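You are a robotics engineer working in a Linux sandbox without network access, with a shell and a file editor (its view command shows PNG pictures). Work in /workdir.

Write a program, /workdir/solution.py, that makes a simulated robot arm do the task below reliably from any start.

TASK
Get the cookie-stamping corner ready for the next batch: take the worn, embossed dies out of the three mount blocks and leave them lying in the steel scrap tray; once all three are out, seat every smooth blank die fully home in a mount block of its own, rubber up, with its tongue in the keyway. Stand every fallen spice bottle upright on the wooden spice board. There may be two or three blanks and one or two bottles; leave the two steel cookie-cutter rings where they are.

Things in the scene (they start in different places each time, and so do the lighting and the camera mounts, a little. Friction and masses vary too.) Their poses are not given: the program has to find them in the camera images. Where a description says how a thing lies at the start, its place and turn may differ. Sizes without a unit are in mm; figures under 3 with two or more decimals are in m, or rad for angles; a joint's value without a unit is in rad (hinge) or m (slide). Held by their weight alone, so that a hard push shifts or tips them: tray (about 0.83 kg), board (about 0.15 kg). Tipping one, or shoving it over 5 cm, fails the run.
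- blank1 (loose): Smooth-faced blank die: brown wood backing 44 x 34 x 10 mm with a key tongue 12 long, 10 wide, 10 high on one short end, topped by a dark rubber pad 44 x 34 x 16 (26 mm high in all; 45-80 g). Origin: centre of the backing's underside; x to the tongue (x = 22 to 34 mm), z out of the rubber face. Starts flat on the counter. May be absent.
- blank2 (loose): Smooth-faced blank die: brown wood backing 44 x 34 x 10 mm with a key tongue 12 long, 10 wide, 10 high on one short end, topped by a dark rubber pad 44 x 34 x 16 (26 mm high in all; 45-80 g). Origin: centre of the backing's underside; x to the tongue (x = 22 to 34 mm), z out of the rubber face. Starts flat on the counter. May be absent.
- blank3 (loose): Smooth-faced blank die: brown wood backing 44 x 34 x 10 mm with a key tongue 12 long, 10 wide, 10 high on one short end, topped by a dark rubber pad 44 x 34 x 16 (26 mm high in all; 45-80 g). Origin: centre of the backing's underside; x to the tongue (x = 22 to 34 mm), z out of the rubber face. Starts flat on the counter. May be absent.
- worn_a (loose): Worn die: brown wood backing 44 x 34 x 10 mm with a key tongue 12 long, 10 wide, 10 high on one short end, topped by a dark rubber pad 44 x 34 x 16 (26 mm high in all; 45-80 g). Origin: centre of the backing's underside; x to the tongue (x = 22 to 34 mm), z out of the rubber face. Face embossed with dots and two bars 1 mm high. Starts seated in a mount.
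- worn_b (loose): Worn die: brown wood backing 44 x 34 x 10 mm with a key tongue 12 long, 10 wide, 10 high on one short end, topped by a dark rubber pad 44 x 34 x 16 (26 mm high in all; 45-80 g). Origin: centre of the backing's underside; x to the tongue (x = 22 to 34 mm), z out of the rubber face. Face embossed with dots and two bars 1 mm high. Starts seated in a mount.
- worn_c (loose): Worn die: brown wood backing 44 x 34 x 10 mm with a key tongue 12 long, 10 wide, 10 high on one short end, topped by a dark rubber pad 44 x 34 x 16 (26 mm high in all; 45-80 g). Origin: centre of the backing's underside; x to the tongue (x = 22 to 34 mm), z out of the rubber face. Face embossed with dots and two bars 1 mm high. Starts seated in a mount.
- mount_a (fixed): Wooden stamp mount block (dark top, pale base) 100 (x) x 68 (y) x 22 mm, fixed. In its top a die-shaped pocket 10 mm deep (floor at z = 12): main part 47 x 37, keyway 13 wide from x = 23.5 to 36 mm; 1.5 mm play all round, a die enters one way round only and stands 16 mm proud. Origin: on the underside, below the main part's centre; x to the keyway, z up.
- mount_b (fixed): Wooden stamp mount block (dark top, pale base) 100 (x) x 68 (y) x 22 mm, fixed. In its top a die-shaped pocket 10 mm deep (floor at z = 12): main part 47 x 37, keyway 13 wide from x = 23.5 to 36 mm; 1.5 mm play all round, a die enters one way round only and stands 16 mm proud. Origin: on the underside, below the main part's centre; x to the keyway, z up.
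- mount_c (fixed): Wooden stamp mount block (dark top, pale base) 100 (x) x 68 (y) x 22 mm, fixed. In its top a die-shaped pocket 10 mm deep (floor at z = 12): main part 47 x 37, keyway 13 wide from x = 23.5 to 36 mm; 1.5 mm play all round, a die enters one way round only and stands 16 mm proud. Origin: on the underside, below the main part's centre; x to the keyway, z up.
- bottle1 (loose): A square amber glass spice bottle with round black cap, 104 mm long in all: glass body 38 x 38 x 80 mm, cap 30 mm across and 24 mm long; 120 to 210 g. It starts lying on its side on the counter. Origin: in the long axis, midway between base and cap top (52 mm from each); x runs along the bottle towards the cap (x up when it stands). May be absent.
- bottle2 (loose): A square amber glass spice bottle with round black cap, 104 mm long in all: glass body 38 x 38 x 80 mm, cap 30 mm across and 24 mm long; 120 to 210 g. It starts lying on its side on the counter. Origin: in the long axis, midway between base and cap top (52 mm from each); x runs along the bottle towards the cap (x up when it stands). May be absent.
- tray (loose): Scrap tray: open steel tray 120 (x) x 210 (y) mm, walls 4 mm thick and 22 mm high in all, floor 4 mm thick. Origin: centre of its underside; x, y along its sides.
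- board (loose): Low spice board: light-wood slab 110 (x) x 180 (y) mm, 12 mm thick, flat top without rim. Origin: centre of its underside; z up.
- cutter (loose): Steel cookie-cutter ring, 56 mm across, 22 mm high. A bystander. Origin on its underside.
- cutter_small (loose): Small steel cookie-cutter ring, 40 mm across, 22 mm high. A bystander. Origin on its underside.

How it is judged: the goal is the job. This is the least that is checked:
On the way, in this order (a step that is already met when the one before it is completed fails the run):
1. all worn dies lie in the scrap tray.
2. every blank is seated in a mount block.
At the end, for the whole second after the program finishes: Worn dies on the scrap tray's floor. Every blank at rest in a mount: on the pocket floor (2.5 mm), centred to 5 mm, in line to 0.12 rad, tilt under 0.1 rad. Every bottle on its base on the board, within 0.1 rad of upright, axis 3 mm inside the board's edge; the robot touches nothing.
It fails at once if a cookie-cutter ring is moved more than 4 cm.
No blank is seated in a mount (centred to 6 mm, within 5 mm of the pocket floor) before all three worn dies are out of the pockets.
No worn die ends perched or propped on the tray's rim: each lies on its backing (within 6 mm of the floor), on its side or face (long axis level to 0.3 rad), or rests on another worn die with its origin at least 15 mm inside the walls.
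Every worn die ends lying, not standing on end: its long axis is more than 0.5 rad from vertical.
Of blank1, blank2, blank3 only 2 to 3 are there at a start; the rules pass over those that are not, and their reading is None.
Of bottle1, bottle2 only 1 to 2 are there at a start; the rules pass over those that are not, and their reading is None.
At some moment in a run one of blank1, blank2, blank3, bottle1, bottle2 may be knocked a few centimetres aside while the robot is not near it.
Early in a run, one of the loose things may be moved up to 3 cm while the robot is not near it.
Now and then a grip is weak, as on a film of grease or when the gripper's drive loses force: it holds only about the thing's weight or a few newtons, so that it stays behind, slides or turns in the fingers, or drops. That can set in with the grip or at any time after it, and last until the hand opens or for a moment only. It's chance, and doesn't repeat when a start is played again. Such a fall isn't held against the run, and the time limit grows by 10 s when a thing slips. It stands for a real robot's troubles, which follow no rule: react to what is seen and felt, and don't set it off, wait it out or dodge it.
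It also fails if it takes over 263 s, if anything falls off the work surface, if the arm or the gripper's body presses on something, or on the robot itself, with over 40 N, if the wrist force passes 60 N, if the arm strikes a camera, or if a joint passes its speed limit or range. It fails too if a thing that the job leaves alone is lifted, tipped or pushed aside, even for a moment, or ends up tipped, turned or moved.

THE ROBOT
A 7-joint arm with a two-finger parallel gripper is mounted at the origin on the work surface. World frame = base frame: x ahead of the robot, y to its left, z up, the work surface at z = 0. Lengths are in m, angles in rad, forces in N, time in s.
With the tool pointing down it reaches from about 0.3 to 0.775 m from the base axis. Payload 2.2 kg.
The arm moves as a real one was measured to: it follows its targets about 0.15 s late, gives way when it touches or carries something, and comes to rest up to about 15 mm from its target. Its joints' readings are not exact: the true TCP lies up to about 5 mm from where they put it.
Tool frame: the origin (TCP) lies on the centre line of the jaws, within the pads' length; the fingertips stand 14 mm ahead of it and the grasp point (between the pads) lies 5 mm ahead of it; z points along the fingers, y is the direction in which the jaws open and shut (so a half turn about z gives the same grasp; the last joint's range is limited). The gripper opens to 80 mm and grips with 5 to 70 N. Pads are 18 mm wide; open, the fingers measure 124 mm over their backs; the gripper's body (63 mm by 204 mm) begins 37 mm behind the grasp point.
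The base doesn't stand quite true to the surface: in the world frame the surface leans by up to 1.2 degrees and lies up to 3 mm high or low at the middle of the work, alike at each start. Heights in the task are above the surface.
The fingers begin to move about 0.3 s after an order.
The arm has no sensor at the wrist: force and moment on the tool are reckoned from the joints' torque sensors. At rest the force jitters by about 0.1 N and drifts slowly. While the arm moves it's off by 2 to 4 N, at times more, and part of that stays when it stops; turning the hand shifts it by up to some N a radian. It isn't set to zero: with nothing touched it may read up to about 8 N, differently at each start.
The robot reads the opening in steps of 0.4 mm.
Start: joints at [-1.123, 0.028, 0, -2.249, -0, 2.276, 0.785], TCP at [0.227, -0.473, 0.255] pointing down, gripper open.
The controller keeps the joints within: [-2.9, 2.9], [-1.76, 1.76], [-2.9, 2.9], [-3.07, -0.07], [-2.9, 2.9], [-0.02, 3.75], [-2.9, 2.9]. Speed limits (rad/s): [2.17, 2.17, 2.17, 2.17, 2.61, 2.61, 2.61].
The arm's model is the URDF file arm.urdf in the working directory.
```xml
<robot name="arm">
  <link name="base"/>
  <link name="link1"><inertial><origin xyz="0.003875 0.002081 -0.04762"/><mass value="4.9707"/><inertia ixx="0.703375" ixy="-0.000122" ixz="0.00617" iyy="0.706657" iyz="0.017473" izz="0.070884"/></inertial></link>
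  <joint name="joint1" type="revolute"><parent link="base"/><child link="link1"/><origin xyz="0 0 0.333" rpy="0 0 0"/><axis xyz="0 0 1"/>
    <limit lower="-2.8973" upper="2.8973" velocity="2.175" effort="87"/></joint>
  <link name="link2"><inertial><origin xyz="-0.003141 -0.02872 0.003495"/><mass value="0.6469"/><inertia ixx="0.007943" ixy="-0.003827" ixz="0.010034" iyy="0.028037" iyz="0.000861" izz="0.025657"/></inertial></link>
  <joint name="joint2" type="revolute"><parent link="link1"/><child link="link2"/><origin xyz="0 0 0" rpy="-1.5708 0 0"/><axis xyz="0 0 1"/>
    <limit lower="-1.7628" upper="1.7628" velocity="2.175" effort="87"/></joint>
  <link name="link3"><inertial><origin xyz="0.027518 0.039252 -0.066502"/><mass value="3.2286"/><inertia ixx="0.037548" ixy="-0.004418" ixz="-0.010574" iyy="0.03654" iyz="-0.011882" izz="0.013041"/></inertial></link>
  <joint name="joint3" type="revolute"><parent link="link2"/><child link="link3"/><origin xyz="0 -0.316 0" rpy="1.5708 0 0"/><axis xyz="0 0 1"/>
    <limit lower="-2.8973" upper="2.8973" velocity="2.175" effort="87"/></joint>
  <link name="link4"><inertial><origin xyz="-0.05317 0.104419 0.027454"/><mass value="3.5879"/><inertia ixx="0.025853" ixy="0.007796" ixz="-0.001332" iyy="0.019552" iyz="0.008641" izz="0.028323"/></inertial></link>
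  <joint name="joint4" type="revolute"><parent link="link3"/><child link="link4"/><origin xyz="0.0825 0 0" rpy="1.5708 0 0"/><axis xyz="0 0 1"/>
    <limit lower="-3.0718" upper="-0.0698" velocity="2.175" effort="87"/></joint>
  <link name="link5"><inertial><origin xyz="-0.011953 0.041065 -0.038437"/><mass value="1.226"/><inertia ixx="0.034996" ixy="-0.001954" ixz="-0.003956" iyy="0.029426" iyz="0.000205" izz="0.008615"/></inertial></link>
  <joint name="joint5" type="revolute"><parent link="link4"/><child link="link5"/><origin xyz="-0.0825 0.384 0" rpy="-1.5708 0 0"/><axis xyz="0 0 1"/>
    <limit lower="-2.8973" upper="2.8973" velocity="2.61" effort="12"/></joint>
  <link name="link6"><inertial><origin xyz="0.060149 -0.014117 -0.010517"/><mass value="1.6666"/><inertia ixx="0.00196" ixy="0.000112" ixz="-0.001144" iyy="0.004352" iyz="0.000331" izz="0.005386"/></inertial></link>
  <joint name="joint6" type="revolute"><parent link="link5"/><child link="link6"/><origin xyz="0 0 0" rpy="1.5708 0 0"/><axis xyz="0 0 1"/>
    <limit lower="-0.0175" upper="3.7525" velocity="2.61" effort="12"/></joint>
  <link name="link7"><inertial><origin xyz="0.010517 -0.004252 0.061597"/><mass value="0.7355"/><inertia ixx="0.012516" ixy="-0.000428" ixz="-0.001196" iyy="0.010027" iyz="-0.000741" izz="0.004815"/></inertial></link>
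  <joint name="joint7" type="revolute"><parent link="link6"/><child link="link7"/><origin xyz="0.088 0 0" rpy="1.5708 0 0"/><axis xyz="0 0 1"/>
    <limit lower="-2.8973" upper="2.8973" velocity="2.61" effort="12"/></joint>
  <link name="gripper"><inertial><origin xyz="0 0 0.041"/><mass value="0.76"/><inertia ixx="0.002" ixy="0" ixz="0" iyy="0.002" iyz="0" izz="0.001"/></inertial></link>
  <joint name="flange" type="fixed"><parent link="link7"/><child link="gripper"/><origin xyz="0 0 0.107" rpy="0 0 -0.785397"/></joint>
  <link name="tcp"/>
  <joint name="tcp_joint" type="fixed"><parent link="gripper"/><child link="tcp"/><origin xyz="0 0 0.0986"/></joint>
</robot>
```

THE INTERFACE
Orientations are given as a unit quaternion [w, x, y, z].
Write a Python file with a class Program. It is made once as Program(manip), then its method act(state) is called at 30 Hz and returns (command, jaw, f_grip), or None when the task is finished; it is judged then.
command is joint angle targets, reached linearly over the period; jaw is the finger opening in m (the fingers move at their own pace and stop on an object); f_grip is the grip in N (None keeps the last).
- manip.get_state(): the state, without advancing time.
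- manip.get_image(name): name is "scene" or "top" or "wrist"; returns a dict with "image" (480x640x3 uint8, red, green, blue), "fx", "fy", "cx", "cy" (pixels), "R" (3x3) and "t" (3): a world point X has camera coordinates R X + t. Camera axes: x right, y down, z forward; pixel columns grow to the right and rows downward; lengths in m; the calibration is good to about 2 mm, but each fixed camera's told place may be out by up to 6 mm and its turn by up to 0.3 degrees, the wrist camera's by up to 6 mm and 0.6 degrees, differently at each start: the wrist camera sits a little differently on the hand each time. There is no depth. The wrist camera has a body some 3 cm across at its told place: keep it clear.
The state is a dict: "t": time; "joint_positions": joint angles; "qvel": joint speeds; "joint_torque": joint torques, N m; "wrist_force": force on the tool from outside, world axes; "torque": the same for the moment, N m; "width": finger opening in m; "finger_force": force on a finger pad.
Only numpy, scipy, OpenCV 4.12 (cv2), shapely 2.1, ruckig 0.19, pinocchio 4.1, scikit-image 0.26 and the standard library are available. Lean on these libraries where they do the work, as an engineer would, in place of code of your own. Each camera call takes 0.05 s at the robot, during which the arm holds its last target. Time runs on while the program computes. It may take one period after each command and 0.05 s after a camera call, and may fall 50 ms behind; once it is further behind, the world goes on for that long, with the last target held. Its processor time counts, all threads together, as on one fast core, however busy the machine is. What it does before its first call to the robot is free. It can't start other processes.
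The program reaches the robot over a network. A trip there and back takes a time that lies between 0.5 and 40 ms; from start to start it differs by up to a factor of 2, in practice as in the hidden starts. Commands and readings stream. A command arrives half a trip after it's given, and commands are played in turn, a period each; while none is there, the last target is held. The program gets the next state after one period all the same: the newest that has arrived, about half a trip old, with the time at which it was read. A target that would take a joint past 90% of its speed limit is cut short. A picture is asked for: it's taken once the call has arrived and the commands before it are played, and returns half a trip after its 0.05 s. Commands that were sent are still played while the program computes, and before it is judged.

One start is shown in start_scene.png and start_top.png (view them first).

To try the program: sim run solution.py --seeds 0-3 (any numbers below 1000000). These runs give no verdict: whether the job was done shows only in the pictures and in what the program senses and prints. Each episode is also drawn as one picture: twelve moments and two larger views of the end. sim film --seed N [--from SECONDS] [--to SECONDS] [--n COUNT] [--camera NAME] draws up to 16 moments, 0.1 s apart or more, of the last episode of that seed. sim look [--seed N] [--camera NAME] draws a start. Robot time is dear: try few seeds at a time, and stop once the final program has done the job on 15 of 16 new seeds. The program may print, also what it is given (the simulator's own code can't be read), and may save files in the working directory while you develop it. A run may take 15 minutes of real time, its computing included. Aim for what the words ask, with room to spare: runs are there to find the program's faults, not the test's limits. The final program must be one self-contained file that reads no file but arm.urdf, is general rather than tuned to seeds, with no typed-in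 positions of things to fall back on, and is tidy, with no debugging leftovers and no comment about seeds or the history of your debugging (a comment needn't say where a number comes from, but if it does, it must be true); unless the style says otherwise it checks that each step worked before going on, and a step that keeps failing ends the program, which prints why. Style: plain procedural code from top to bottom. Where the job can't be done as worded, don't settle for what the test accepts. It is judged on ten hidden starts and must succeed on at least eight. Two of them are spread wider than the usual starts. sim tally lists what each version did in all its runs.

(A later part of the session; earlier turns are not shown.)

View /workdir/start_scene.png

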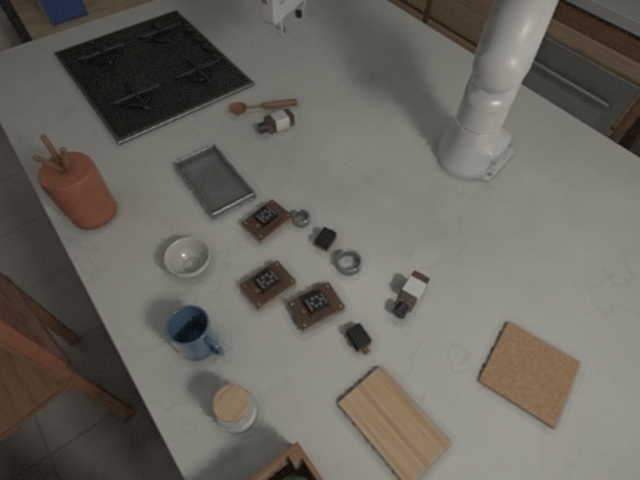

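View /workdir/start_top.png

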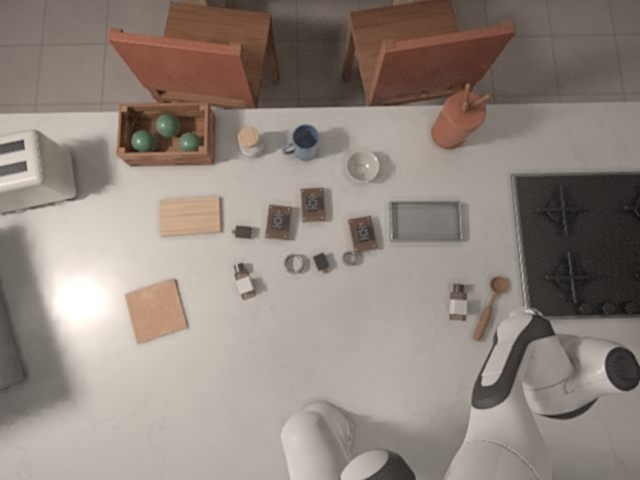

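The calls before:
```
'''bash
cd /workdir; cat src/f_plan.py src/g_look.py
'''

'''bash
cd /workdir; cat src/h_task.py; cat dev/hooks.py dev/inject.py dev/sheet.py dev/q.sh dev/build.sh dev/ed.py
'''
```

```text
# ---------------------------------------------------------------- planning grasps and paths

FINE = CELL / 2
MARGINS = np.array([0, 1.5, 3, 6, 10.5, 16.5]) * MM
MARGIN_COSTS = np.array([100, 20, 6, 2, 0.7, 0.3])
TALL = 0.10            # coloured clutter may be crockery this high
COLLIDES = 60          # the cost above which a plan is not used
CARRY_HEIGHT = 0.085   # of the TCP above the counter
BOTTLE_HEIGHT = 0.125  # enough for a bottle that swings down in the fingers
GRASP_POINT = 5 * MM   # ahead of the TCP
STEEPEST = np.cos(np.radians(62))

BODY_POINTS = np.array(list(product((-31.5, 0, 31.5), np.linspace(-102, 102, 13), (-30,)))
                       + list(product((-31.5, 31.5), np.linspace(-102, 102, 5), (-90,)))
                       + list(product((50, 84), (5, 40), (-96, -62))) + list(product((-45, 45), (-45, 45), (-150,)))) * MM


def finger_points(opening):
    outline = [(0, 14), (7, 14), (14, 14), (14, -1), (19, -16)]
    return np.array([(x * MM, side * (opening / 2 + y * MM), z * MM)
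                     for x, (y, z), side in product((-9, 0, 9), outline, (-1, 1))])


def obstacle_maps(ignored):
    """Maps of the world's height: of all but the ignored thing widened by each margin, and of the doubtful clutter."""
    def finer(image):
        return cv2.resize(np.float32(image), None, fx=2, fy=2, interpolation=cv2.INTER_NEAREST)

    origin = counter_at(*MAP_CORNER)
    ground = finer(origin[2, 3] - (MAP_CELLS - MAP_CORNER) @ origin[:2, 2])
    heights = ground + finer(world.clutter) * 0.015
    parts = [apply(t.pose, corners) for t in world.things if t is not ignored for corners in MODELS[t.kind].parts]
    for corners in sorted(parts, key=lambda corners: corners[:, 2].max()):
        cells = np.int32(((corners[:, :2] - MAP_CORNER) / FINE + 0.5) * 16)[:, ::-1].copy()
        cv2.fillConvexPoly(heights, cv2.convexHull(cells), corners[:, 2].max(), shift=4)
    crockery = world.edges & (widened(np.uint8(world.clutter), 0.04 / CELL) > 0)
    return SimpleNamespace(solid=np.array([widened(heights, margin / FINE) for margin in MARGINS]),
                           edges=ground + finer(widened(np.uint8(world.edges), 1)) * 0.024,
                           tall=ground + finer(widened(np.uint8(crockery), 0.015 / CELL)) * TALL)


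def depth_below(heights, poses, points):
    """How far below a height map each of the points is, with their frame at each of the poses."""
    places = points @ poses[:, :3, :3].transpose(0, 2, 1) + poses[:, None, :3, 3]
    cells = np.clip(((places[..., :2] - MAP_CORNER) / FINE + 1).astype(int), 0, np.array(heights.shape[-2:]) - 1)
    return heights[..., cells[..., 0], cells[..., 1]] - places[..., 2]


def crowding(maps, poses, points):
    """The cost of having the points close to obstacles, for each of the poses."""
    return (MARGIN_COSTS @ (depth_below(maps.solid, poses, points) > 0).any(axis=2)
            + 0.5 * (depth_below(maps.edges, poses, points) > 0).any(axis=1))


def hand_crowding(maps, tools, opening):
    return (crowding(maps, tools, finger_points(opening)) + crowding(maps, tools, BODY_POINTS)
            + 1.5 * np.sqrt((depth_below(maps.tall, tools, BODY_POINTS) > 0).sum(axis=1)))


def up_axis(pose):
    """The axis of a pose, with its sign, that points most nearly up."""
    k = np.abs(pose[2, :3]).argmax()
    return np.eye(3)[k] * np.sign(pose[2, k])


def grasp_points(kind, up, jaws, pitch):
    """Choices of (grasp point in the thing's frame, the thing's width between the jaws, cost), in mm."""
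    if kind == "bottle":
        if up[0]:
            return [(up * (22 if up[0] > 0 else 40), 38, 0)]
        if pitch:
            return [(4 * up + 18 * X, 38, 0)]
        return [(height * up + x * X, 38, 0.1 * abs(x + 8) + 0.3 * (height - 4)) for height, x in product((4, 16), (-8, 17, -38))]
    if up[2] > 0:
        middle, width = (13.5 + 9 * np.cos(pitch) + 8.5 * abs(np.sin(pitch))) * Z, np.abs(jaws) @ (44, 34, 26)
    else:
        middle, width = 13 * Z + 4 * up + 6 * abs(jaws[0]) * X, np.abs(jaws) @ (56, 34, 26)
    steps = [(0 * X, 0), (4 * up, 6)] + [(x * X, 4) for x in (-12, 12) if not (pitch or jaws[0] or up[0])]
    return [(middle + step, width, cost + 5 * abs(jaws[0])) for step, cost in steps]


def grasps(thing, pitches):
    """Ways to grasp a thing from above, with the jaws level and the hand pitched about them."""
    up = up_axis(thing.pose)
    for jaws, pitch in product(np.vstack([np.eye(3), -np.eye(3)]), np.radians(pitches)):
        if jaws @ up or (thing.kind == "bottle" and jaws[0]):
            continue
        for (point, width, cost), (play, tight) in product(grasp_points(thing.kind, up, jaws, pitch), ((14, 0), (7, 1.5))):
            frame = shift(*point * MM)
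            frame[:3, :3] = np.c_[np.cross(jaws, -up), jaws, -up]
            yield SimpleNamespace(tool=thing.pose @ frame @ turn(Y, pitch) @ shift(z=-GRASP_POINT), width=width * MM,
                                  opening=(width + play) * MM, release=(width + (16 if thing.kind == "bottle" else 7)) * MM,
                                  cost=cost + tight + 3 * abs(pitch))


def joint_cost(q, q_before):
    return 0.3 * np.abs(q - q_before).max() + 5 * np.maximum(0, 0.3 - np.minimum(q - Q_LOW, Q_HIGH - q)).sum() + abs(q[2])


def solve_with_headroom(goal):
    q = solve(goal)
    above = raised(goal, 0.07)
    return q if q is not None and reaches(solve_near(above, q, 15), above) else None


def placings(maps, hold, opening, targets):
    """(cost, target, tool pose) for the targets at which the hand can let go of a thing held at hold."""
    tools = np.array([target.pose for target in targets]) @ inverse(hold)
    usable = np.flatnonzero((tools[:, 2, 2] < -STEEPEST) & (np.abs(tools[:, 2, 1]) < 0.3))
    costs = hand_crowding(maps, tools[usable], opening)
    return [(cost + targets[k].cost, targets[k], tools[k]) for cost, k in zip(costs, usable) if cost < COLLIDES]


def cheapest(options):
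    """The best of (cost, target, tool pose, joints before, ...) that the arm can reach, or None."""
    best, lowest = None, COLLIDES
    for option in sorted(options, key=lambda option: option[0])[:300]:
        if option[0] + 0.3 > lowest:
            break
        q = solve_with_headroom(option[2])
        if q is not None and option[0] + joint_cost(q, option[3]) < lowest:
            best, lowest = option, option[0] + joint_cost(q, option[3])
    return best


def plan_transfer(maps, thing, targets, pitches):
    """The best grasp and target for a thing, or None."""
    options = []
    for grasp in grasps(thing, pitches) if targets else ():
        cost = grasp.cost + hand_crowding(maps, grasp.tool[None], grasp.opening)[0]
        places = placings(maps, inverse(grasp.tool) @ thing.pose, grasp.release, targets) if cost < COLLIDES else []
        q = solve_with_headroom(grasp.tool) if places else None
        if q is not None:
            cost += joint_cost(q, robot.q)
            options += [(cost + more, target, tool_pose, q, grasp) for more, target, tool_pose in places]
    best = cheapest(options)
    return best and SimpleNamespace(cost=best[0], target=best[1], grasp=best[4])


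def plan_placing(maps, hold, opening, targets):
    """The best target for the thing in the hand, or None."""
    best = cheapest([(*option, robot.q) for option in placings(maps, hold, opening, targets)]) if targets else None
    return best and best[1]


def carried_points():
    held = robot.held
    points = finger_points(robot.state["width"])
    return np.vstack([points, apply(held.hold, MODELS[held.thing.kind].points[::5])]) if held else points


def travel(goal, stop=None):
    """Goes up, across and down to the goal, high enough to clear what lies between."""
    q_goal = solve(goal)
    if q_goal is None:
        raise Retry("a pose is out of reach")
    maps = obstacle_maps(robot.held and robot.held.thing)
    ends = [(forward(robot.q), robot.q), (goal, q_goal)]
    height = BOTTLE_HEIGHT if robot.held and robot.held.thing.kind == "bottle" else CARRY_HEIGHT
    rises = np.array([max(0, counter_at(*pose[:2, 3])[2, 3] + height - pose[2, 3]) for pose, _ in ends])
    s = np.linspace(0, 1, 40)
    way = np.array([forward(robot.q + k * (q_goal - robot.q)) for k in s])
    way[:, :3, 3] = np.linspace(ends[0][0][:3, 3] + rises[0] * Z, goal[:3, 3] + rises[1] * Z, len(s))
    needed = way[:, 2, 3] + np.max([depth_below(maps.solid[-1], way, np.vstack([carried_points(), BODY_POINTS])).max(axis=1) + 0.015,
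                                    depth_below(maps.tall, way, BODY_POINTS).max(axis=1)], axis=0)
    level = needed[needed > way[:, 2, 3]].max(initial=0)
    rises = [max(rise, level - pose[2, 3]) for rise, (pose, _) in zip(rises, ends)]
    for k, (rise, (pose, q)) in enumerate(zip(rises, ends)):
        if rise > 5 * MM or k:
            above = raised(pose, rise if rise > 5 * MM else 0)
            yield from move(above, solve_near(above, q, 20), stop=stop)
    if rises[1] > 5 * MM:
        yield from move(goal, q_goal, speed=0.3, stop=stop)


# ---------------------------------------------------------------- measuring with the wrist camera

# How far a first guess may be out, in shift along and turn about the world's axes.
ON_THE_LEVEL = np.array([0.01, 0.01, 0.005, 0.003, 0.003, 0.1])
ANYHOW = np.array([0.01, 0.01, 0.015, 0.15, 0.15, 0.15])
KNOCK = 0.09   # the farthest a thing is looked for after it has been knocked aside
FULL_TURN = np.arange(0, 2 * np.pi, np.pi / 12)
GOOD_FIT = {"blank": 0.68, "worn": 0.6, "bottle": 0.62, "mount": 0.5, "board": 0.5, "tray": 0.4}


def calibrate_camera():
    """Finds where the wrist camera sits on the hand, from the picture it has of the finger pads."""
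    robot.jaw = 0.056
    yield from wait(0.9)
    for _ in range(3):
        shot = robot.manip.get_image("wrist")
        robot.told_camera = inverse(tool()) @ told_pose(shot)
        width = robot.state["width"]
        fingers = with_edges(solid(finger_parts(width), 0.5), lambda points, _: np.abs(points[:, 1]) > width / 2 + 3 * MM)
        picture = to_picture(shot, robot.told_camera)
        guesses = search(picture, fingers, [shift(z=z * MM) for z in range(-7, 8, 2)], grid(8 * MM, 0.5 * MM), 5)
        offset, score = best_fit(picture, fingers, guesses, np.array([0.005] * 3 + [1e-5] * 3))
        if score > 0.65:
            robot.camera = inverse(offset) @ robot.told_camera
            return
        yield from move(shift(0.04, 0.04) @ forward(robot.q))
        yield from wait(0.6)
    raise Failure("the wrist camera can't make out the fingers")


def look_at(point, height, facing, ahead=0.035):
    """Takes a wrist picture of a point from above, with the hand facing that way or as nearly so as it can."""
    maps = obstacle_maps(robot.held and robot.held.thing)
    for angle in (0, 0.4, -0.4, 0.9, -0.9, 1.6, -1.6, np.pi):
        goal = shift(*point) @ turn(Z, facing + angle) @ POINTING_DOWN @ shift(-ahead, -ahead / 3, -height)
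        goal = raised(goal, max(0, depth_below(maps.solid[-1], goal[None], finger_points(0.08)).max() + 0.018))
        if solve(goal) is not None:
            break
    yield from travel(goal, stop=dropped)
    return (yield from still_picture())


def still_picture():
    for count in range(20):
        yield from tick(robot.q)
        if count > DELAY and np.abs(robot.state["qvel"]).max() < 0.015:
            break
    picture = wrist_picture()
    if robot.held:
        measure_hold(picture)
    return picture


def levelled(pose):
    """The pose with its most upright axis turned square to the counter."""
    axis = np.cross(pose[:3, :3] @ up_axis(pose), counter_at(*pose[:2, 3])[:3, 2])
    return spun(pose, [1], axis)[0]


def apart_from_others(thing, shifts):
    """The shifts that wouldn't put a loose thing where another like it is known to be."""
    others = [t.pose[:2, 3] for t in things_of(*MOVABLE) if t is not thing]
    if thing.kind not in MOVABLE or not others:
        return shifts
    return shifts[cKDTree(others).query(thing.pose[:2, 3] + shifts[:, :2])[0] > 0.026]


def locate(picture, thing, model=None):
    """Looks for a thing that lies level, first where it was and then further off. Updates its pose and tells if it was found."""
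    model, guess, freedom = model or MODELS[thing.kind], levelled(thing.pose), ON_THE_LEVEL
    if thing.kind == "tray":   # its edges are too vague to give its height
        guess[2, 3], freedom = counter_at(*guess[:2, 3])[2, 3], ON_THE_LEVEL * (1, 1, 0.05, 0.3, 0.3, 1)
    angles, farthest = (FULL_TURN, KNOCK) if thing.kind in MOVABLE else (np.linspace(-0.2, 0.2, 7), 0.048)
    pose, score = fit(picture, model, guess, freedom) if thing.measured else (guess, 0)
    for spread in (0.021, farthest):
        if score < GOOD_FIT[thing.kind] + 0.15:
            guesses = search(picture, model, spun(guess, angles), apart_from_others(thing, grid(spread, 0.003)))
            pose, score = max((pose, score), best_fit(picture, model, guesses, freedom), key=lambda result: result[1])
    if thing.kind == "tray":   # its walls show as several lines side by side, and a fit can catch on the wrong one
        pose, score = best_fit(picture, model, [shift(*step) @ pose for step in grid(0.004, 0.004)], freedom)
    note(picture, thing.kind, model, pose, score)
    if score < GOOD_FIT[thing.kind]:
        return False
    thing.pose, thing.measured = pose, True
    return True


def note_level(thing, support=0.0):
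    """Takes the height of the counter from a thing that lies flat on a support of the given thickness."""
    lowest = apply(thing.pose, MODELS[thing.kind].corners)[:, 2].min() - support
    if abs(lowest - counter_at(*thing.pose[:2, 3])[2, 3]) < (0.009 if len(world.levels) > 3 else 0.02):
        world.levels.append((*thing.pose[:2, 3], lowest))


def locate_neighbours(picture, thing):
    """Brings up to date the loose things, rings included, that the fingers could meet beside a thing."""
    for other in things_of("blank", "bottle"):
        if other is thing or in_place(other) or distance(other.pose, thing.pose) > 0.18:
            continue
        model = MODELS[other.kind]
        pose, score = fit(picture, model, other.pose, ON_THE_LEVEL)
        if score < 0.8:
            offset = (thing.pose - other.pose)[:3, 3] * (1, 1, 0)
            shifts = apart_from_others(other, grid(0.096, 0.003) + offset)
            shifts = shifts[np.linalg.norm(shifts, axis=1) < KNOCK] - offset
            guesses = search(picture, model, spun(shift(*offset) @ other.pose, FULL_TURN), shifts) if len(shifts) else []
            pose, score = best_fit(picture, model, guesses, ON_THE_LEVEL)
        note(picture, 'neighbour ' + other.kind, model, pose, score)
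        if score > 0.75:
            other.pose = pose
    locate_rings(picture, counter_at(*thing.pose[:2, 3]))


def circle_scores(picture, clear, cells, contrast):
    """For each ring, how much of a circle of its size shows around each of the 1 mm cells. Hidden arcs are left in doubt."""
    pixels = project(picture, apply(inverse(picture.pose), cells)).astype(np.float32)
    slopes = slopes_of(np.log(cv2.remap(picture.colours, pixels, None, cv2.INTER_LINEAR, borderMode=cv2.BORDER_REPLICATE)).mean(axis=2))
    clear = cv2.remap(clear, pixels, None, cv2.INTER_NEAREST) > 0
    scores = np.zeros((2, *clear.shape))
    for angle in np.arange(32) * np.pi / 16:
        c, s = np.cos(angle), np.sin(angle)
        radial = np.abs(slopes[0] * c + slopes[1] * s) - 1.5 * np.abs(slopes[1] * c - slopes[0] * s)
        strength = np.where(clear, cv2.dilate(np.clip((radial - 0.01) / contrast, 0, 1), np.ones((3, 3))), 0.4)
        scores += [np.roll(strength, (round(-radius * c), round(-radius * s)), axis=(0, 1)) for radius in (27, 19)]
    return scores / 32


def locate_rings(picture, centre):
    """Finds the cutter rings around a place by the circles of their rims and feet."""
    clear = np.ones((480, 640), np.uint8)
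    known = [(MODELS[t.kind], t.pose) for t in world.things if t.kind not in RINGS and distance(t.pose, centre) < 0.25]
    for model, pose in known + picture.blockers:
        for corners in model.parts:
            cv2.fillConvexPoly(clear, cv2.convexHull(np.int32(project(picture, apply(inverse(picture.pose) @ pose, corners)))), 0)
    clear = cv2.erode(clear, np.ones((7, 7)))
    cells = apply(centre, grid(0.13, MM)).reshape(261, 261, 3)
    scores = 0.7 * circle_scores(picture, clear, cells + 0.0215 * Z, 0.035) + 0.3 * circle_scores(picture, clear, cells, 0.02)
    free = np.abs(cells - centre[:3, 3]).max(axis=2) < 0.103
    for kind, score in zip(RINGS, scores):
        score = cv2.GaussianBlur(score, (0, 0), 0.8) * free
        cell = np.unravel_index(score.argmax(), score.shape)
        note(picture, kind, MODELS[kind], shift(*cells[cell]), score[cell])
        if score[cell] > 0.8:
            world.things = [t for t in world.things if t.kind != kind]
            add_thing(kind, shift(*cells[cell]))
            free &= np.linalg.norm(cells - cells[cell], axis=2) > 0.04


def resting_poses(thing):
    """A thing's orientations on each face it can lie on, with its lowest point at the origin."""
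    if thing.kind == "bottle":
        faces = [np.eye(4), turn(Y, -np.pi / 2)]
    else:
        faces = [turn(X, k * np.pi / 2) for k in range(4)] + [turn(Y, -np.pi / 2)]
    return [raised(face, -apply(face, MODELS[thing.kind].corners)[:, 2].min()) for face in faces]


def locate_fallen(picture, thing, spread):
    """Looks for a thing lying any way up on the counter or on other things. Updates its pose and tells if it was found."""
    if thing.kind == "bottle" and confirm_standing(picture, thing, spread):
        return True
    if thing.kind == "blank" and spread < 0.03 and any(distance(m.pose @ SEAT, thing.pose) < 0.025 for m in things_of("mount")):
        if confirm_seated(picture, thing):
            return True
    plain, heights = MODELS[thing.kind], obstacle_maps(thing).solid[0]
    shifts = apart_from_others(thing, grid(spread, max(0.002, spread / 22)))
    ground = counter_at(*thing.pose[:2, 3])
    results = [fit(picture, plain, thing.pose, ANYHOW)]
    for model, height, wanted in ((plain, 0, (-1, 0.008)), (against_anything(plain), 0.018, (0.008, 1))):
        support = depth_below(widened(heights, 8), ground[None], shifts)[0]
        here = shifts[(support > wanted[0]) & (support < wanted[1])]
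        for face in resting_poses(thing) if len(here) else ():
            guesses = search(picture, model, spun(raised(ground @ face, height), FULL_TURN), here)
            results += [fit(picture, model, guess, ANYHOW) for guess in guesses]
    supported = [(pose, score) for pose, score in results
                 if abs(depth_below(heights, pose[None], plain.points).max()) < 0.008 + 0.06 * spread]
    pose, score = max(supported, key=lambda result: result[1], default=(None, 0))
    note(picture, 'fallen ' + thing.kind, plain, pose, score)
    if score < GOOD_FIT[thing.kind] - 0.05:
        return False
    level, level_score = fit(picture, plain, levelled(pose), ON_THE_LEVEL)
    thing.pose = level if level_score > score - 0.05 else pose
    return True


def measure_mount(picture, mount, worn):
    """Measures a mount with its worn die, whose pale tongue shows which end the keyway is at."""
    if not locate(picture, mount, MODELS["loaded mount"]):
        return False
    ends = np.array([[(side * x, y, 22) for x, y in product((28, 30, 32), (-2, 0, 2))] for side in (1, -1)]) * MM
    pixels = project(picture, apply(inverse(picture.pose) @ mount.pose, ends)).astype(np.float32)
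    red = cv2.remap(picture.colours, pixels, None, cv2.INTER_LINEAR) @ (1, 0, -0.6)
    if red[1].mean() > red[0].mean():
        mount.pose = mount.pose @ turn(Z, np.pi)
    mount.pose = fit(picture, MODELS["loaded mount"], mount.pose, ON_THE_LEVEL)[0]
    worn.pose, worn.measured = mount.pose @ SEAT, True
    note_level(mount)
    return True


def confirm_seated(picture, blank):
    """Tells whether a blank looks seated in the nearest mount, and no perched pose explains the picture clearly better."""
    mount = min(things_of("mount"), key=lambda mount: distance(mount.pose, blank.pose))
    around_blank = SimpleNamespace(**{**vars(picture), "blockers": picture.blockers + [(MODELS["blank"], mount.pose @ SEAT)]})
    seat = fit(around_blank, MODELS["mount"], mount.pose, ON_THE_LEVEL * 0.3)[0] @ SEAT
    model, play = MODELS["seated blank"], np.array([0.0005, 0.0005, 0.0005, 0.001, 0.001, 0.02])
    pose, score = best_fit(picture, model, [seat @ shift(*step) for step in grid(0.001, 0.001)], play, reaches=(4, 3, 3))
    perched = [seat @ shift(z=0.005) @ turn(axis, 0.2) for axis in (X, -X, Y, -Y)] + [raised(seat, 0.01)]
    rivals = [fit(picture, model, guess, ANYHOW * 0.3) for guess in perched]
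    rival = max((s for p, s in rivals if p[2, 3] > seat[2, 3] + 0.003 or angle_between(p, seat) > 0.1), default=0)
    note(picture, 'seated', model, pose, score); print('rival', round(rival, 2))
    if score < max(0.66, rival - 0.2):
        return False
    blank.pose = mount.pose @ SEAT
    return True


def confirm_standing(picture, bottle, spread):
    """Tells whether a bottle stands upright, by the top of its cap; the glass shows too little from above."""
    ground, cap = counter_at(*bottle.pose[:2, 3]), MODELS["cap top"]
    guesses = search(picture, cap, [ground @ shift(z=height) @ turn(Y, -np.pi / 2) for height in (0.052, 0.058, 0.064)],
                     apart_from_others(bottle, grid(spread, 0.002)))
    pose, score = best_fit(picture, cap, guesses, ON_THE_LEVEL * (1, 1, 1, 1, 1, 0.01))
    note(picture, 'standing', cap, pose, score)
    if score < 0.65 or not 0.044 < pose[2, 3] - ground[2, 3] < 0.072:
        return False
    turned = spun(pose, np.arange(0, np.pi / 2, np.pi / 16))
    bottle.pose = best_fit(picture, against_anything(MODELS["bottle"]), turned, ON_THE_LEVEL * (0.03, 0.03, 0.03, 1, 1, 1))[0]
    return True


def confirm_lying(picture, worn):
    """Tells whether a worn die lies flat where it was let go of."""
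    model = against_anything(MODELS["worn"])
    guesses = search(picture, model, [levelled(worn.pose)], grid(0.008, 0.001)) + [levelled(worn.pose)]
    pose, score = best_fit(picture, model, guesses, ON_THE_LEVEL)
    note(picture, 'placed', MODELS["worn"], pose, score)
    if score > 0.7:
        worn.pose = pose
    return score > 0.7


def measure_hold(picture):
    """Measures how the held thing sits in the hand, where it may have slid or turned between the pads."""
    held, hand = robot.held, picture.hand
    model, pivot = against_anything(MODELS[held.thing.kind]), hand @ shift(z=GRASP_POINT)
    reaches = (14, 8, 5, 5) if held.thing.kind == "bottle" else (10, 6, 4, 3, 3)   # the cap is very close, and not quite round
    pose, score = hand @ held.hold, 0
    for spread, angles, swing, gain in ((0.005, [0], 0.004, 0), (0.008, (-0.2, -0.1, 0, 0.1, 0.2), 0.08, 0.1),
                                        (0.024, np.arange(-1.5, 1.51, 0.125), 0.08, 0.15)):
        turned = [pivot @ turn(Y, angle) @ inverse(pivot) @ hand @ held.hold for angle in angles]
        guesses = search(picture, model, turned, grid(spread, 0.001, hand[:3, 0], hand[:3, 2]), 4) + [pose]
        result = best_fit(picture, model, guesses, np.array([0.003, 0.0015, 0.003, 0.002, swing, 0.01]), frame=hand, reaches=reaches)
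        note(picture, 'hold', MODELS[held.thing.kind], *result)
        if result[1] > score + gain:
            pose, score = result
        if score > (0.85 if gain == 0 else 0.7):
            break
    held.sure = score > 0.55
    if held.sure:
        held.hold = inverse(hand) @ pose
    picture.blockers.append((MODELS[held.thing.kind], hand @ held.hold))
```

```text
# ---------------------------------------------------------------- where things should go

def target(pose, support=None, cost=0.0):
    return SimpleNamespace(pose=pose, support=support, cost=cost)


def uncrowded(maps, thing, targets, room):
    """The targets at which the thing fits, with their costs raised where it would have less than the room around it."""
    poses = np.array([raised(t.pose, 0.007) for t in targets])
    model = MODELS[thing.kind]
    points = model.points[::9]
    swollen = points + room * np.sign(points - model.corners.mean(axis=0)) * (1 - np.abs(up_axis(poses[0])))
    for t, cost in zip(targets, crowding(maps, poses, points) + 0.05 * crowding(maps, poses, swollen)):
        t.cost += cost
    return [t for t in targets if t.cost < COLLIDES]


def lying_as_now(thing):
    """The thing's orientation on the face it lies on now."""
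    up = up_axis(thing.pose)
    return max(resting_poses(thing), key=lambda face: face[2, :3] @ up)


def tray_targets(maps, thing):
    tray, face = world.tray, lying_as_now(thing)
    if abs(face[2, 0]) > 0.5:
        return []
    centred = shift(*-(face[:2, :3] @ (0.006, 0, 0.013))) @ face
    spots = product((-0.028, -0.012, 0, 0.012, 0.028), np.arange(-3, 4) * 0.019, range(4))
    return uncrowded(maps, thing, [target(tray.pose @ shift(x, y, 0.004) @ turn(Z, k * np.pi / 2) @ centred, tray,
                                          3 * (abs(y) < 0.05) + 6 * (k % 2)) for x, y, k in spots], 0)


def mount_targets(thing):
    """The free mounts, for a blank that lies rubber up on the counter, where it can be measured well."""
    if thing.pose[2, 2] < np.cos(0.1) or thing.pose[2, 3] > counter_at(*thing.pose[:2, 3])[2, 3] + 0.008:
        return []
    others = [t for t in things_of("blank") if t is not thing]
    return [target(mount.pose @ SEAT, mount, distance(mount.pose, thing.pose)) for mount in things_of("mount")
            if all(distance(mount.pose @ SEAT, t.pose) > 0.03 for t in others)]


def board_targets(maps, thing):
    """Places on the board; the first of two bottles goes to a far corner, out of the hand's way."""
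    board, first = world.board, any(t is not thing and not in_place(t) for t in things_of("bottle"))
    targets = []
    for x, y, angle in product((-0.02, 0, 0.02), (-0.05, 0, 0.05), FULL_TURN):
        pose = board.pose @ shift(x, y, 0.064) @ turn(Z, angle) @ turn(Y, -np.pi / 2)
        cost = 2 * (y == 0) + 20 * (board.pose[0, 3] + 0.02 - pose[0, 3]) if first else 10 * np.hypot(x, y)
        cost += sum(40 * max(0, 0.09 - distance(t.pose, pose)) for t in things_of("bottle") if t is not thing)
        targets.append(target(pose, board, cost))
    return uncrowded(maps, thing, targets, 0.015)


def final_targets(maps, thing):
    if thing.kind == "blank":
        return mount_targets(thing)
    return tray_targets(maps, thing) if thing.kind == "worn" else board_targets(maps, thing)


def counter_targets(maps, thing, face):
    """Open places on the counter, within easy reach, for the thing to lie on the given face."""
    spots = [counter_at(r * np.cos(a), r * np.sin(a)) for r, a in product(np.arange(0.36, 0.57, 0.04), np.arange(-0.8, 0.81, 0.1))]
    around = np.array([(r * np.cos(a), r * np.sin(a), 0.008) for r, a in product(np.arange(0, 0.11, 0.01), FULL_TURN)])
    costs = [5 * distance(spot, thing.pose) + 30 * np.mean(depth > 0) for spot, depth in
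             zip(spots, depth_below(np.maximum(maps.solid[-1], maps.edges), np.array(spots), around))]
    return uncrowded(maps, thing, [target(spots[k] @ turn(Z, angle) @ face, None, costs[k])
                                   for k, angle in product(np.argsort(costs)[:5], FULL_TURN[::2])], 0.02)


def in_place(thing):
    if thing.kind == "worn":
        pose = inverse(world.tray.pose) @ thing.pose
        corners = apply(pose, MODELS["worn"].corners)
        return np.abs(pose[2, 1:3]).max() > np.cos(0.2) and corners[:, 2].min() < 0.012 and np.all(np.abs(corners[:, :2]) < (0.062, 0.107))
    if thing.kind == "bottle":
        pose = inverse(world.board.pose) @ thing.pose
        return pose[2, 0] > np.cos(0.1) and np.all(np.abs(pose[:3, 3] - 0.064 * Z) < (0.042, 0.077, 0.012))
    return any(distance(seat, thing.pose) < 0.004 and angle_between(seat, thing.pose) < 0.08
               for seat in (mount.pose @ SEAT for mount in things_of("mount")))


def plan_next_move(thing):
    """A transfer straight to the thing's place if there is a safe one, else one that lays it out better on the counter."""
    maps, up = obstacle_maps(thing), up_axis(thing.pose)
    if thing.kind == "bottle":
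        pitches = (0,) if up[0] else (-45, -38, -30, 30, 38, 45)
    else:
        pitches = (-20, 0, 20) if up[2] > 0 else (0,)
    direct = plan_transfer(maps, thing, final_targets(maps, thing), pitches)
    if direct and direct.cost < 20:
        return direct
    if thing.kind != "bottle" and up[2] < 1 and (thing.kind == "blank" or up[0]):
        faces = resting_poses(thing)
        turned = sum((counter_targets(maps, thing, face) for face in ([faces[1], faces[3]] if up[2] else faces[:1])), [])
        direct = plan_transfer(maps, thing, turned, (-45, 45))
        if direct and direct.cost < 30:
            return direct
    aside = plan_transfer(maps, thing, counter_targets(maps, thing, lying_as_now(thing)), (0,))
    if aside:
        aside.cost += 10
    return min(filter(None, (direct, aside)), key=lambda plan: plan.cost, default=None)


# ---------------------------------------------------------------- picking and placing

def dropped():
    """Keeps track of where the held thing was last felt, and raises Retry once the fingers have closed on nothing."""
    held = robot.held
    if held and robot.state["width"] < held.width - 12 * MM:
        robot.held = None
        raise Retry("it slipped out of the fingers")
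    if held and robot.state["finger_force"] > 0.1 and robot.state["width"] > held.width - 2 * MM:
        held.thing.pose = tool() @ held.hold


def force_guard(limit):
    """A stop condition that is met when the force on the tool has changed by the limit."""
    at_start = robot.state["wrist_force"]
    return lambda: dropped() or np.linalg.norm(robot.state["wrist_force"] - at_start) > limit


def set_jaws(opening):
    """Works the fingers and waits until they have stopped."""
    robot.jaw = min(opening, 0.08)
    yield from wait(0.4, touching=True)
    widths = deque(maxlen=4)
    while len(widths) < 4 or np.ptp(widths) > 0.5 * MM:
        yield from tick(robot.q, touching=True)
        widths.append(robot.state["width"])


def pick(thing, grasp):
    robot.jaw, robot.grip = grasp.opening, 55 if thing.kind == "bottle" else 35
    top = apply(thing.pose, MODELS[thing.kind].corners)[:, 2].max()
    yield from travel(raised(grasp.tool, top - grasp.tool[2, 3] + 0.026))
    yield from settle(1.5 * MM, 0.8)
    if not (yield from move(grasp.tool, speed=0.07, stop=force_guard(12))):
        raise Retry("the fingers met something on the way down")
    yield from settle(1 * MM, 0.6)
    hold = inverse(tool()) @ thing.pose
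    yield from set_jaws(0)
    if abs(robot.state["width"] - grasp.width) > 4 * MM:
        raise Retry(f"the fingers closed to {robot.state['width'] / MM:.0f} mm")
    hold[1, 3] = (inverse(grasp.tool) @ thing.pose)[1, 3]
    robot.held = SimpleNamespace(thing=thing, hold=hold, width=robot.state["width"], opening=grasp.release, sure=True,
                                 taken_at=tool())
    if not (yield from move(raised(grasp.tool, 0.02), speed=0.08, touching=True, stop=force_guard(25))):
        raise Retry("it is stuck")


def tool_for(place):
    return place.pose @ inverse(robot.held.hold)


def height_above(place):
    return (tool() @ robot.held.hold)[2, 3] - place.pose[2, 3]


def press_down(place, beyond):
    """Lowers the held thing onto its place with the arm soft, aiming a little beyond it."""
    yield from move(raised(tool_for(place), -beyond), speed=0.035, touching=True, stop=force_guard(14))
    yield from wait(0.25, touching=True)


def release():
    held, robot.held = robot.held, None
    held.thing.pose = tool() @ held.hold
    yield from move(tool(), touching=True)
    yield from set_jaws(held.opening)
    top = apply(held.thing.pose, MODELS[held.thing.kind].corners)[:, 2].max()
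    yield from move(raised(forward(robot.q), top - tool()[2, 3] + 0.025), speed=0.2)


def seat_in_mount(place):
    """Lines the blank up just above the pocket, seeing both in one picture, and presses it home."""
    mount = place.support
    yield from travel(raised(tool_for(place), 0.024), stop=dropped)
    for _ in range(2):
        yield from settle(1 * MM, 0.6)
        picture = yield from still_picture()
        pose, score = fit(picture, MODELS["mount"], mount.pose, np.array([0.003, 0.003, 0.003, 0.003, 0.003, 0.02]))
        note(picture, 'seat', MODELS["mount"], pose, score)
        if score > GOOD_FIT["mount"]:
            mount.pose = pose
        place = plan_placing(obstacle_maps(robot.held.thing), robot.held.hold, robot.held.opening,
                             [target(mount.pose @ SEAT, mount)])
        if place is None or not robot.held.sure:
            break
        yield from move(raised(tool_for(place), 0.015), speed=0.05, stop=dropped)
        yield from settle(0.5 * MM, 1.5)
        print('aligned', (pose_error(raised(tool_for(place), 0.015), tool()) * 1e3).round(1))
        yield from press_down(place, 0.004)
        print('pressed', round(height_above(place) * 1e3, 1), robot.state['wrist_force'].round(1))
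        if height_above(place) > 2 * MM:
            for angle in np.arange(0, 3 * np.pi, np.pi / 2):
                nudge = shift(0.003 * np.cos(angle), 0.003 * np.sin(angle), -0.002)
                yield from move(nudge @ tool_for(place), speed=0.03, touching=True, stop=dropped)
                if height_above(place) < 2 * MM:
                    break
            yield from press_down(place, 0.004)
            print('nudged', round(height_above(place) * 1e3, 1))
        if height_above(place) < 3 * MM:
            return True
        yield from move(raised(tool_for(place), 0.024), speed=0.08, stop=dropped)
    return False


def set_down(place):
    """Puts the held thing down on a flat place, checking on the way that it still sits in the hand as it did."""
    yield from travel(raised(tool_for(place), 0.03), stop=dropped)
    yield from still_picture()
    if not robot.held.sure or angle_between(tool_for(place), forward(robot.q)) > 0.1:
        return False
    yield from move(raised(tool_for(place), 0.014), speed=0.1, stop=force_guard(12))
    yield from settle(1.5 * MM, 0.6)
    for beyond in (0.005, 0.01, 0.015):
        yield from press_down(place, beyond)
        print('set', round(height_above(place) * 1e3, 1), robot.state['wrist_force'].round(1))
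        if height_above(place) > 2 * MM - beyond:
            break
    return True


def put_aside():
    """Lowers the held thing, however it hangs, onto an open part of the counter."""
    held = robot.held
    thing = held.thing
    hanging = turn(Z, heading(tool())) @ POINTING_DOWN @ held.hold
    hanging[:3, 3] = 0, 0, 0
    hanging[2, 3] = -apply(hanging, MODELS[thing.kind].corners)[:, 2].min()
    thing.pose = tool() @ held.hold
    maps = obstacle_maps(thing)
    place = plan_placing(maps, held.hold, held.opening, counter_targets(maps, thing, hanging))
    if place is None:
        raise Failure(f"there is nowhere to put the {thing.kind} down")
    yield from travel(raised(tool_for(place), 0.03), stop=dropped)
    yield from press_down(place, 0.005)


def transfer(thing, plan):
    yield from pick(thing, plan.grasp)
    place = plan.target
    if place.support is world.tray:
        picture = yield from look_at(world.tray.pose[:3, 3] - 0.01 * X, 0.16, heading(tool_for(place)))
        if not locate(picture, world.tray) and not world.tray.measured:
            yield from put_aside()
            yield from release()
            raise Retry("the tray is not in sight")
        thing.pose = picture.hand @ robot.held.hold
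        maps = obstacle_maps(thing)
        place = plan_placing(maps, robot.held.hold, robot.held.opening, tray_targets(maps, thing))
    placed = False
    for _ in range(2):
        if place is None or placed:
            break
        if place.support in things_of("mount"):
            placed = yield from seat_in_mount(place)
            break
        placed = yield from set_down(place)
        if not placed:
            maps = obstacle_maps(thing)
            again = board_targets(maps, thing) if place.support is world.board else [place]
            place = plan_placing(maps, robot.held.hold, robot.held.opening, again) if robot.held.sure else None
    if not placed:
        print(f"the {thing.kind} doesn't sit well in the hand, putting it aside")
        yield from put_aside()
    yield from release()


def back_off():
    """Gets the hand empty and clear after a step went wrong."""
    yield from wait(0.3, touching=True)
    yield from move(tool(), touching=True)
    if robot.held:
        try:
            if distance(tool(), robot.held.taken_at) > 0.015:
                yield from put_aside()
            yield from release()
        except Retry:
            robot.held = None
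    if robot.jaw == 0:
        yield from set_jaws(robot.state["width"] + 8 * MM)
    yield from move(raised(tool(), 0.03), speed=0.15)


# ---------------------------------------------------------------- the job

def bearing(pose):
    return np.arctan2(pose[1, 3], pose[0, 3])


def view_of(thing, facing):
    robot.jaw = 0.08
    height = {"bottle": 0.14, "board": 0.19}.get(thing.kind, 0.13)
    return (yield from look_at(counter_at(*thing.pose[:2, 3])[:3, 3], height, facing))


def close_view_of(thing, facing):
    """A slanting view from close by, which shows how high a thing lies."""
    robot.jaw = 0.08
    centre = apply(thing.pose, MODELS[thing.kind].corners).mean(axis=0) if thing.kind != "bottle" else thing.pose[:3, 3]
    return (yield from look_at(centre, 0.11 if thing.kind == "bottle" else 0.075, facing, 0.012))


def find_fallen(thing, origin):
    """Looks for a thing where it was last felt, where it came from, and wherever the top camera sees something like it."""
    robot.jaw = 0.08
    spots = [thing.pose, origin] if distance(thing.pose, origin) > 0.06 else [thing.pose]
    nearby = len(spots)
    for attempt in range(nearby + 3):
        if attempt == nearby:
            yield from travel(robot.park)
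            yield from wait(0.4)
            world.things.remove(thing)
            spots += [pose for _, pose in islice(sightings(top_picture(), "bottle" if thing.kind == "bottle" else "blank"), 3)]
            world.things.append(thing)
        thing.pose = counter_at(*spots[attempt][:2, 3])
        picture = yield from look_at(thing.pose[:3, 3], 0.22, bearing(thing.pose), 0.01)
        if locate_fallen(picture, thing, 0.11):
            locate_neighbours(picture, thing)
            if locate_fallen((yield from close_view_of(thing, heading(picture.hand))), thing, 0.02):
                return
    raise Failure(f"the {thing.kind} can't be found")


def check_placed(thing):
    """Tells whether a thing that has just been let go of is still as it was put."""
    picture = yield from close_view_of(thing, heading(tool()))
    if thing.kind == "bottle":
        return confirm_standing(picture, thing, 0.016)
    return confirm_seated(picture, thing) if thing.kind == "blank" else confirm_lying(picture, thing)


def check_loose(thing):
    """Measures a thing that is yet to be picked up, with the hand turned for the grasp. Tells if it was found."""
    plan = plan_next_move(thing)
    facing = heading(plan.grasp.tool) if plan else bearing(thing.pose)
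    for _ in range(2):
        expected = thing.pose
        picture = yield from view_of(thing, facing)
        if not locate(picture, thing):
            return False
        if distance(expected, thing.pose) < 0.03:
            break
    note_level(thing)
    locate_neighbours(picture, thing)
    return True


def deliver(thing, measured=False):
    """Moves a thing until the wrist camera sees it in its place."""
    lost, before = False, thing.pose
    for _ in range(8):
        try:
            if not measured:
                if lost or not (yield from check_placed(thing) if in_place(thing) else check_loose(thing)):
                    yield from find_fallen(thing, before)
                if in_place(thing):
                    return
            lost, measured, before = False, False, thing.pose
            plan = plan_next_move(thing)
            if plan is None:
                lost = True
                continue
            print('t', round(robot.state['t'], 1), thing.kind, 'cost', round(plan.cost, 1), 'open', round(plan.grasp.opening, 3), 'tilt', round(np.degrees(np.arccos(-plan.grasp.tool[2, 2]))), getattr(plan.target.support, 'kind', None))
            yield from transfer(thing, plan)
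        except Retry as trouble:
            print(f"{robot.state['t']:.0f} s: trouble with a {thing.kind}: {trouble}")
            yield from back_off()
            lost = np.linalg.norm((thing.pose - before)[:2, 3]) > 0.01
            if not lost:
                thing.pose = before
    raise Failure(f"the {thing.kind} won't go into its place")


def scrap(worn, mount):
    """Takes a worn die out of its mount, measuring the mount on the way."""
    outward = heading(mount.pose) + np.pi * (np.cos(heading(mount.pose) - bearing(mount.pose)) < 0)
    for facing in (outward, bearing(mount.pose) + 0.5):
        if measure_mount((yield from view_of(mount, facing)), mount, worn):
            yield from deliver(worn, measured=True)
            note_level(worn, 0.004)
            return
    raise Failure("a mount is not where the top camera saw it")


def survey():
    """Finds all the things. Blanks and bottles of which the top camera isn't sure are checked from close by."""
    picture = top_picture()
    for kind, count in (("mount", 3), ("board", 1)):
        found = sightings(picture, kind)
        for _ in range(count):
            score, pose = next(found)
            if score < 0.5:
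                raise Failure(f"a {kind} is not in sight")
            add_thing(kind, pose)
    doubtful = []
    for kind, fewest, most, sure, likely in (("bottle", 1, 2, 0.76, 0.66), ("blank", 2, 3, 0.83, 0.69)):
        found = sightings(picture, kind)
        score, pose = next(found)
        while score > sure and len(things_of(kind)) < most:
            add_thing(kind, pose)
            score, pose = next(found)
        doubtful.append((kind, fewest, most, likely, chain([(score, pose)], islice(found, 4))))
    world.board, world.tray = things_of("board")[0], add_thing("tray", next(sightings(picture, "tray"))[1])
    map_clutter(picture)
    for kind, fewest, most, likely, found in doubtful:
        for score, pose in found:
            if len(things_of(kind)) >= (most if score > likely else fewest):
                break
            if all(distance(pose, t.pose) > 0.04 for t in world.things):
                thing = add_thing(kind, pose)
                if not locate((yield from view_of(thing, bearing(pose))), thing):
                    world.things.remove(thing)
    map_clutter(picture)
    print('found', [t.kind for t in world.things])


def job():
    yield from calibrate_camera()
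    robot.jaw = 0.08
    yield from survey()
    mounts = sorted(things_of("mount"), key=lambda mount: distance(mount.pose, tool()))
    for worn, mount in [(add_thing("worn", mount.pose @ SEAT), mount) for mount in mounts]:
        yield from scrap(worn, mount)
    for blank in things_of("blank"):
        yield from deliver(blank)
    board = world.board
    if not locate((yield from view_of(board, bearing(board.pose) / 2)), board):
        raise Failure("the board is not where the top camera saw it")
    note_level(board)
    for bottle in things_of("bottle"):
        yield from deliver(bottle)
    yield from wait(0.3)


def run(manip, state):
    q = state["joint_positions"].copy()
    vars(robot).update(manip=manip, state=state, q=q, park=forward(q), jaw=0.08, grip=35, held=None, friction=np.zeros(7),
                       load=np.zeros(7), sent=deque([(q, np.zeros(7))] * (DELAY + 1), DELAY + 1))
    vars(world).update(things=[], levels=[])
    try:
        yield from job()
        print(f"done after {robot.state['t']:.0f} s")
    except (Failure, Retry) as reason:
        print(f"giving up after {robot.state['t']:.0f} s: {reason}")


class Program:
    def __init__(self, manip):
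        self.manip, self.steps = manip, None

    def act(self, state):
        try:
            if self.steps is None:
                self.steps = run(self.manip, state)
                return next(self.steps)
            return self.steps.send(state)
        except StopIteration:
            return None

import pickle, time, os, traceback
LOG=dict(notes=[],ticks=[],pics=[])
def note(picture,label,model,pose,score):
    name=[k for k,m in MODELS.items() if m is model][0]
    if pose is None: print('   ',label,'none'); return
    LOG['notes'].append((picture.index,label,name,pose,score,[(k,p) for m,p in picture.blockers for k,v in MODELS.items() if v is m]))
    rel=inverse(picture.hand)@pose if label in('hold','slipped') else pose
    extra=(pose_error(rel,robot.held.hold)*1e3).round(1) if label in('hold','slipped') else (rel[:3,3]*1e3).round(1)
    if 'ring' not in label or score>.5: print(f"    #{picture.index} {label} {score:.2f} {extra}")
_tp=to_picture
def to_picture(shot,pose):
    p=_tp(shot,pose); p.index=len(LOG['pics']); LOG['pics'].append((shot,pose,robot.state,getattr(robot,'camera',None))); return p
_P=Program
class Program(_P):
    def act(self,state):
        try: r=_P.act(self,state)
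        except Exception: print(traceback.format_exc()); r=None
        if r is not None:
            LOG['ticks'].append((state,robot.q,r))
            if 'inject' in globals(): r=inject(state,r)
        if r is None or state['t']>258:
            LOG['world']=[(t.kind,t.pose) for t in world.things]
            fn=f'data/run_{int(time.time()*1000)%10**9}.pkl'; pickle.dump(LOG,open(fn,'wb')); print('saved',fn,'cam',(robot.camera-robot.told_camera)[:3,3].round(4)); return None
        return r

_I=dict(n={},held=None,at=None,rng=None)
def inject(state,r):
    if _I['rng'] is None:
        _I['rng']=np.random.default_rng(int(abs(state['wrist_force'][0])*1e6)); _I['which']=dict(worn=_I['rng'].integers(1,4),blank=_I['rng'].integers(1,3),bottle=1)
    h=robot.held
    if h is not None and h is not _I['held']:
        k=h.thing.kind; _I['held']=h; _I['n'][k]=_I['n'].get(k,0)+1
        _I['at']=state['t']+_I['rng'].uniform(.4,3.2) if _I['n'][k]==_I['which'][k] else None
        if _I['at']: print('INJECT',k,round(_I['at'],1))
    if h is not None and _I['at'] and 0<state['t']-_I['at']<.25: return r[0],h.width+.003,r[2]
    return r
import sys,pickle
exec(open('dev/core.py').read());exec(open('dev/viz.py').read())
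def picture_of(L,i,extra=()):
    shot,pose,st,cam=L['pics'][i]; pic=to_picture(shot,pose)
    if cam is not None:
        pic.hand=pose@inverse(cam); pic.blockers=[(solid(finger_parts(st['width'])+[HAND_FRONT],50),pic.hand)]+[(MODELS[k],p) for k,p in extra]
    return pic
if __name__=='__main__':
    L=pickle.load(open(sys.argv[1],'rb')); idx=[int(a) for a in sys.argv[2:]] or list(range(2,len(L['pics'])))
    k=1 if len(idx)>4 else 1.5; out=[]
    for i in idx:
        im=big(L['pics'][i][0],k); y=16
        for n in L['notes']:
            if n[0]==i:
                if 'ring' not in n[1] or n[4]>.5: draw(im,picture_of(L,i,n[5]),MODELS[n[2]],n[3],(0,255,0) if n[4]>.6 else (0,0,255),k)
                cv2.putText(im,f'#{i} {n[1]} {n[4]:.2f}',(4,y),0,.5,(255,0,0),1);y+=16
        out.append(im)
    c=3 if k==1 else 2
    while len(out)%c: out.append(out[0]*0)
    for n,j in enumerate(range(0,len(out),12)):
        o=out[j:j+12];cv2.imwrite(f'm{n+1}.png',np.vstack([np.hstack(o[i:i+c]) for i in range(0,len(o),c)]))
sim run "$@" | grep -v 'ring 0\.[567]' | grep -v -e aligned -e 'hold 0.[789]' -e ' seat 0.[6-9]' -e 'mount 0.[789]' -e 'tray 0.[5-9]' -e printed
cd /workdir; cat src/[a-h]_*.py > dev/core.py; cat dev/core.py dev/hooks.py > dev/dbg.py
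cat dev/dbg.py dev/inject.py > dev/drop.py
def sub(f,*pairs):
    f='/workdir/src/'+f; s=open(f).read()
    for a,b in pairs:
        assert a in s,(f,a); s=s.replace(a,b)
    open(f,'w').write(s)
def between(f,a,b,new):
    f='/workdir/src/'+f; s=open(f).read(); i=s.index(a); j=s.index(b,i) if b else len(s); open(f,'w').write(s[:i]+new+s[j:])
```

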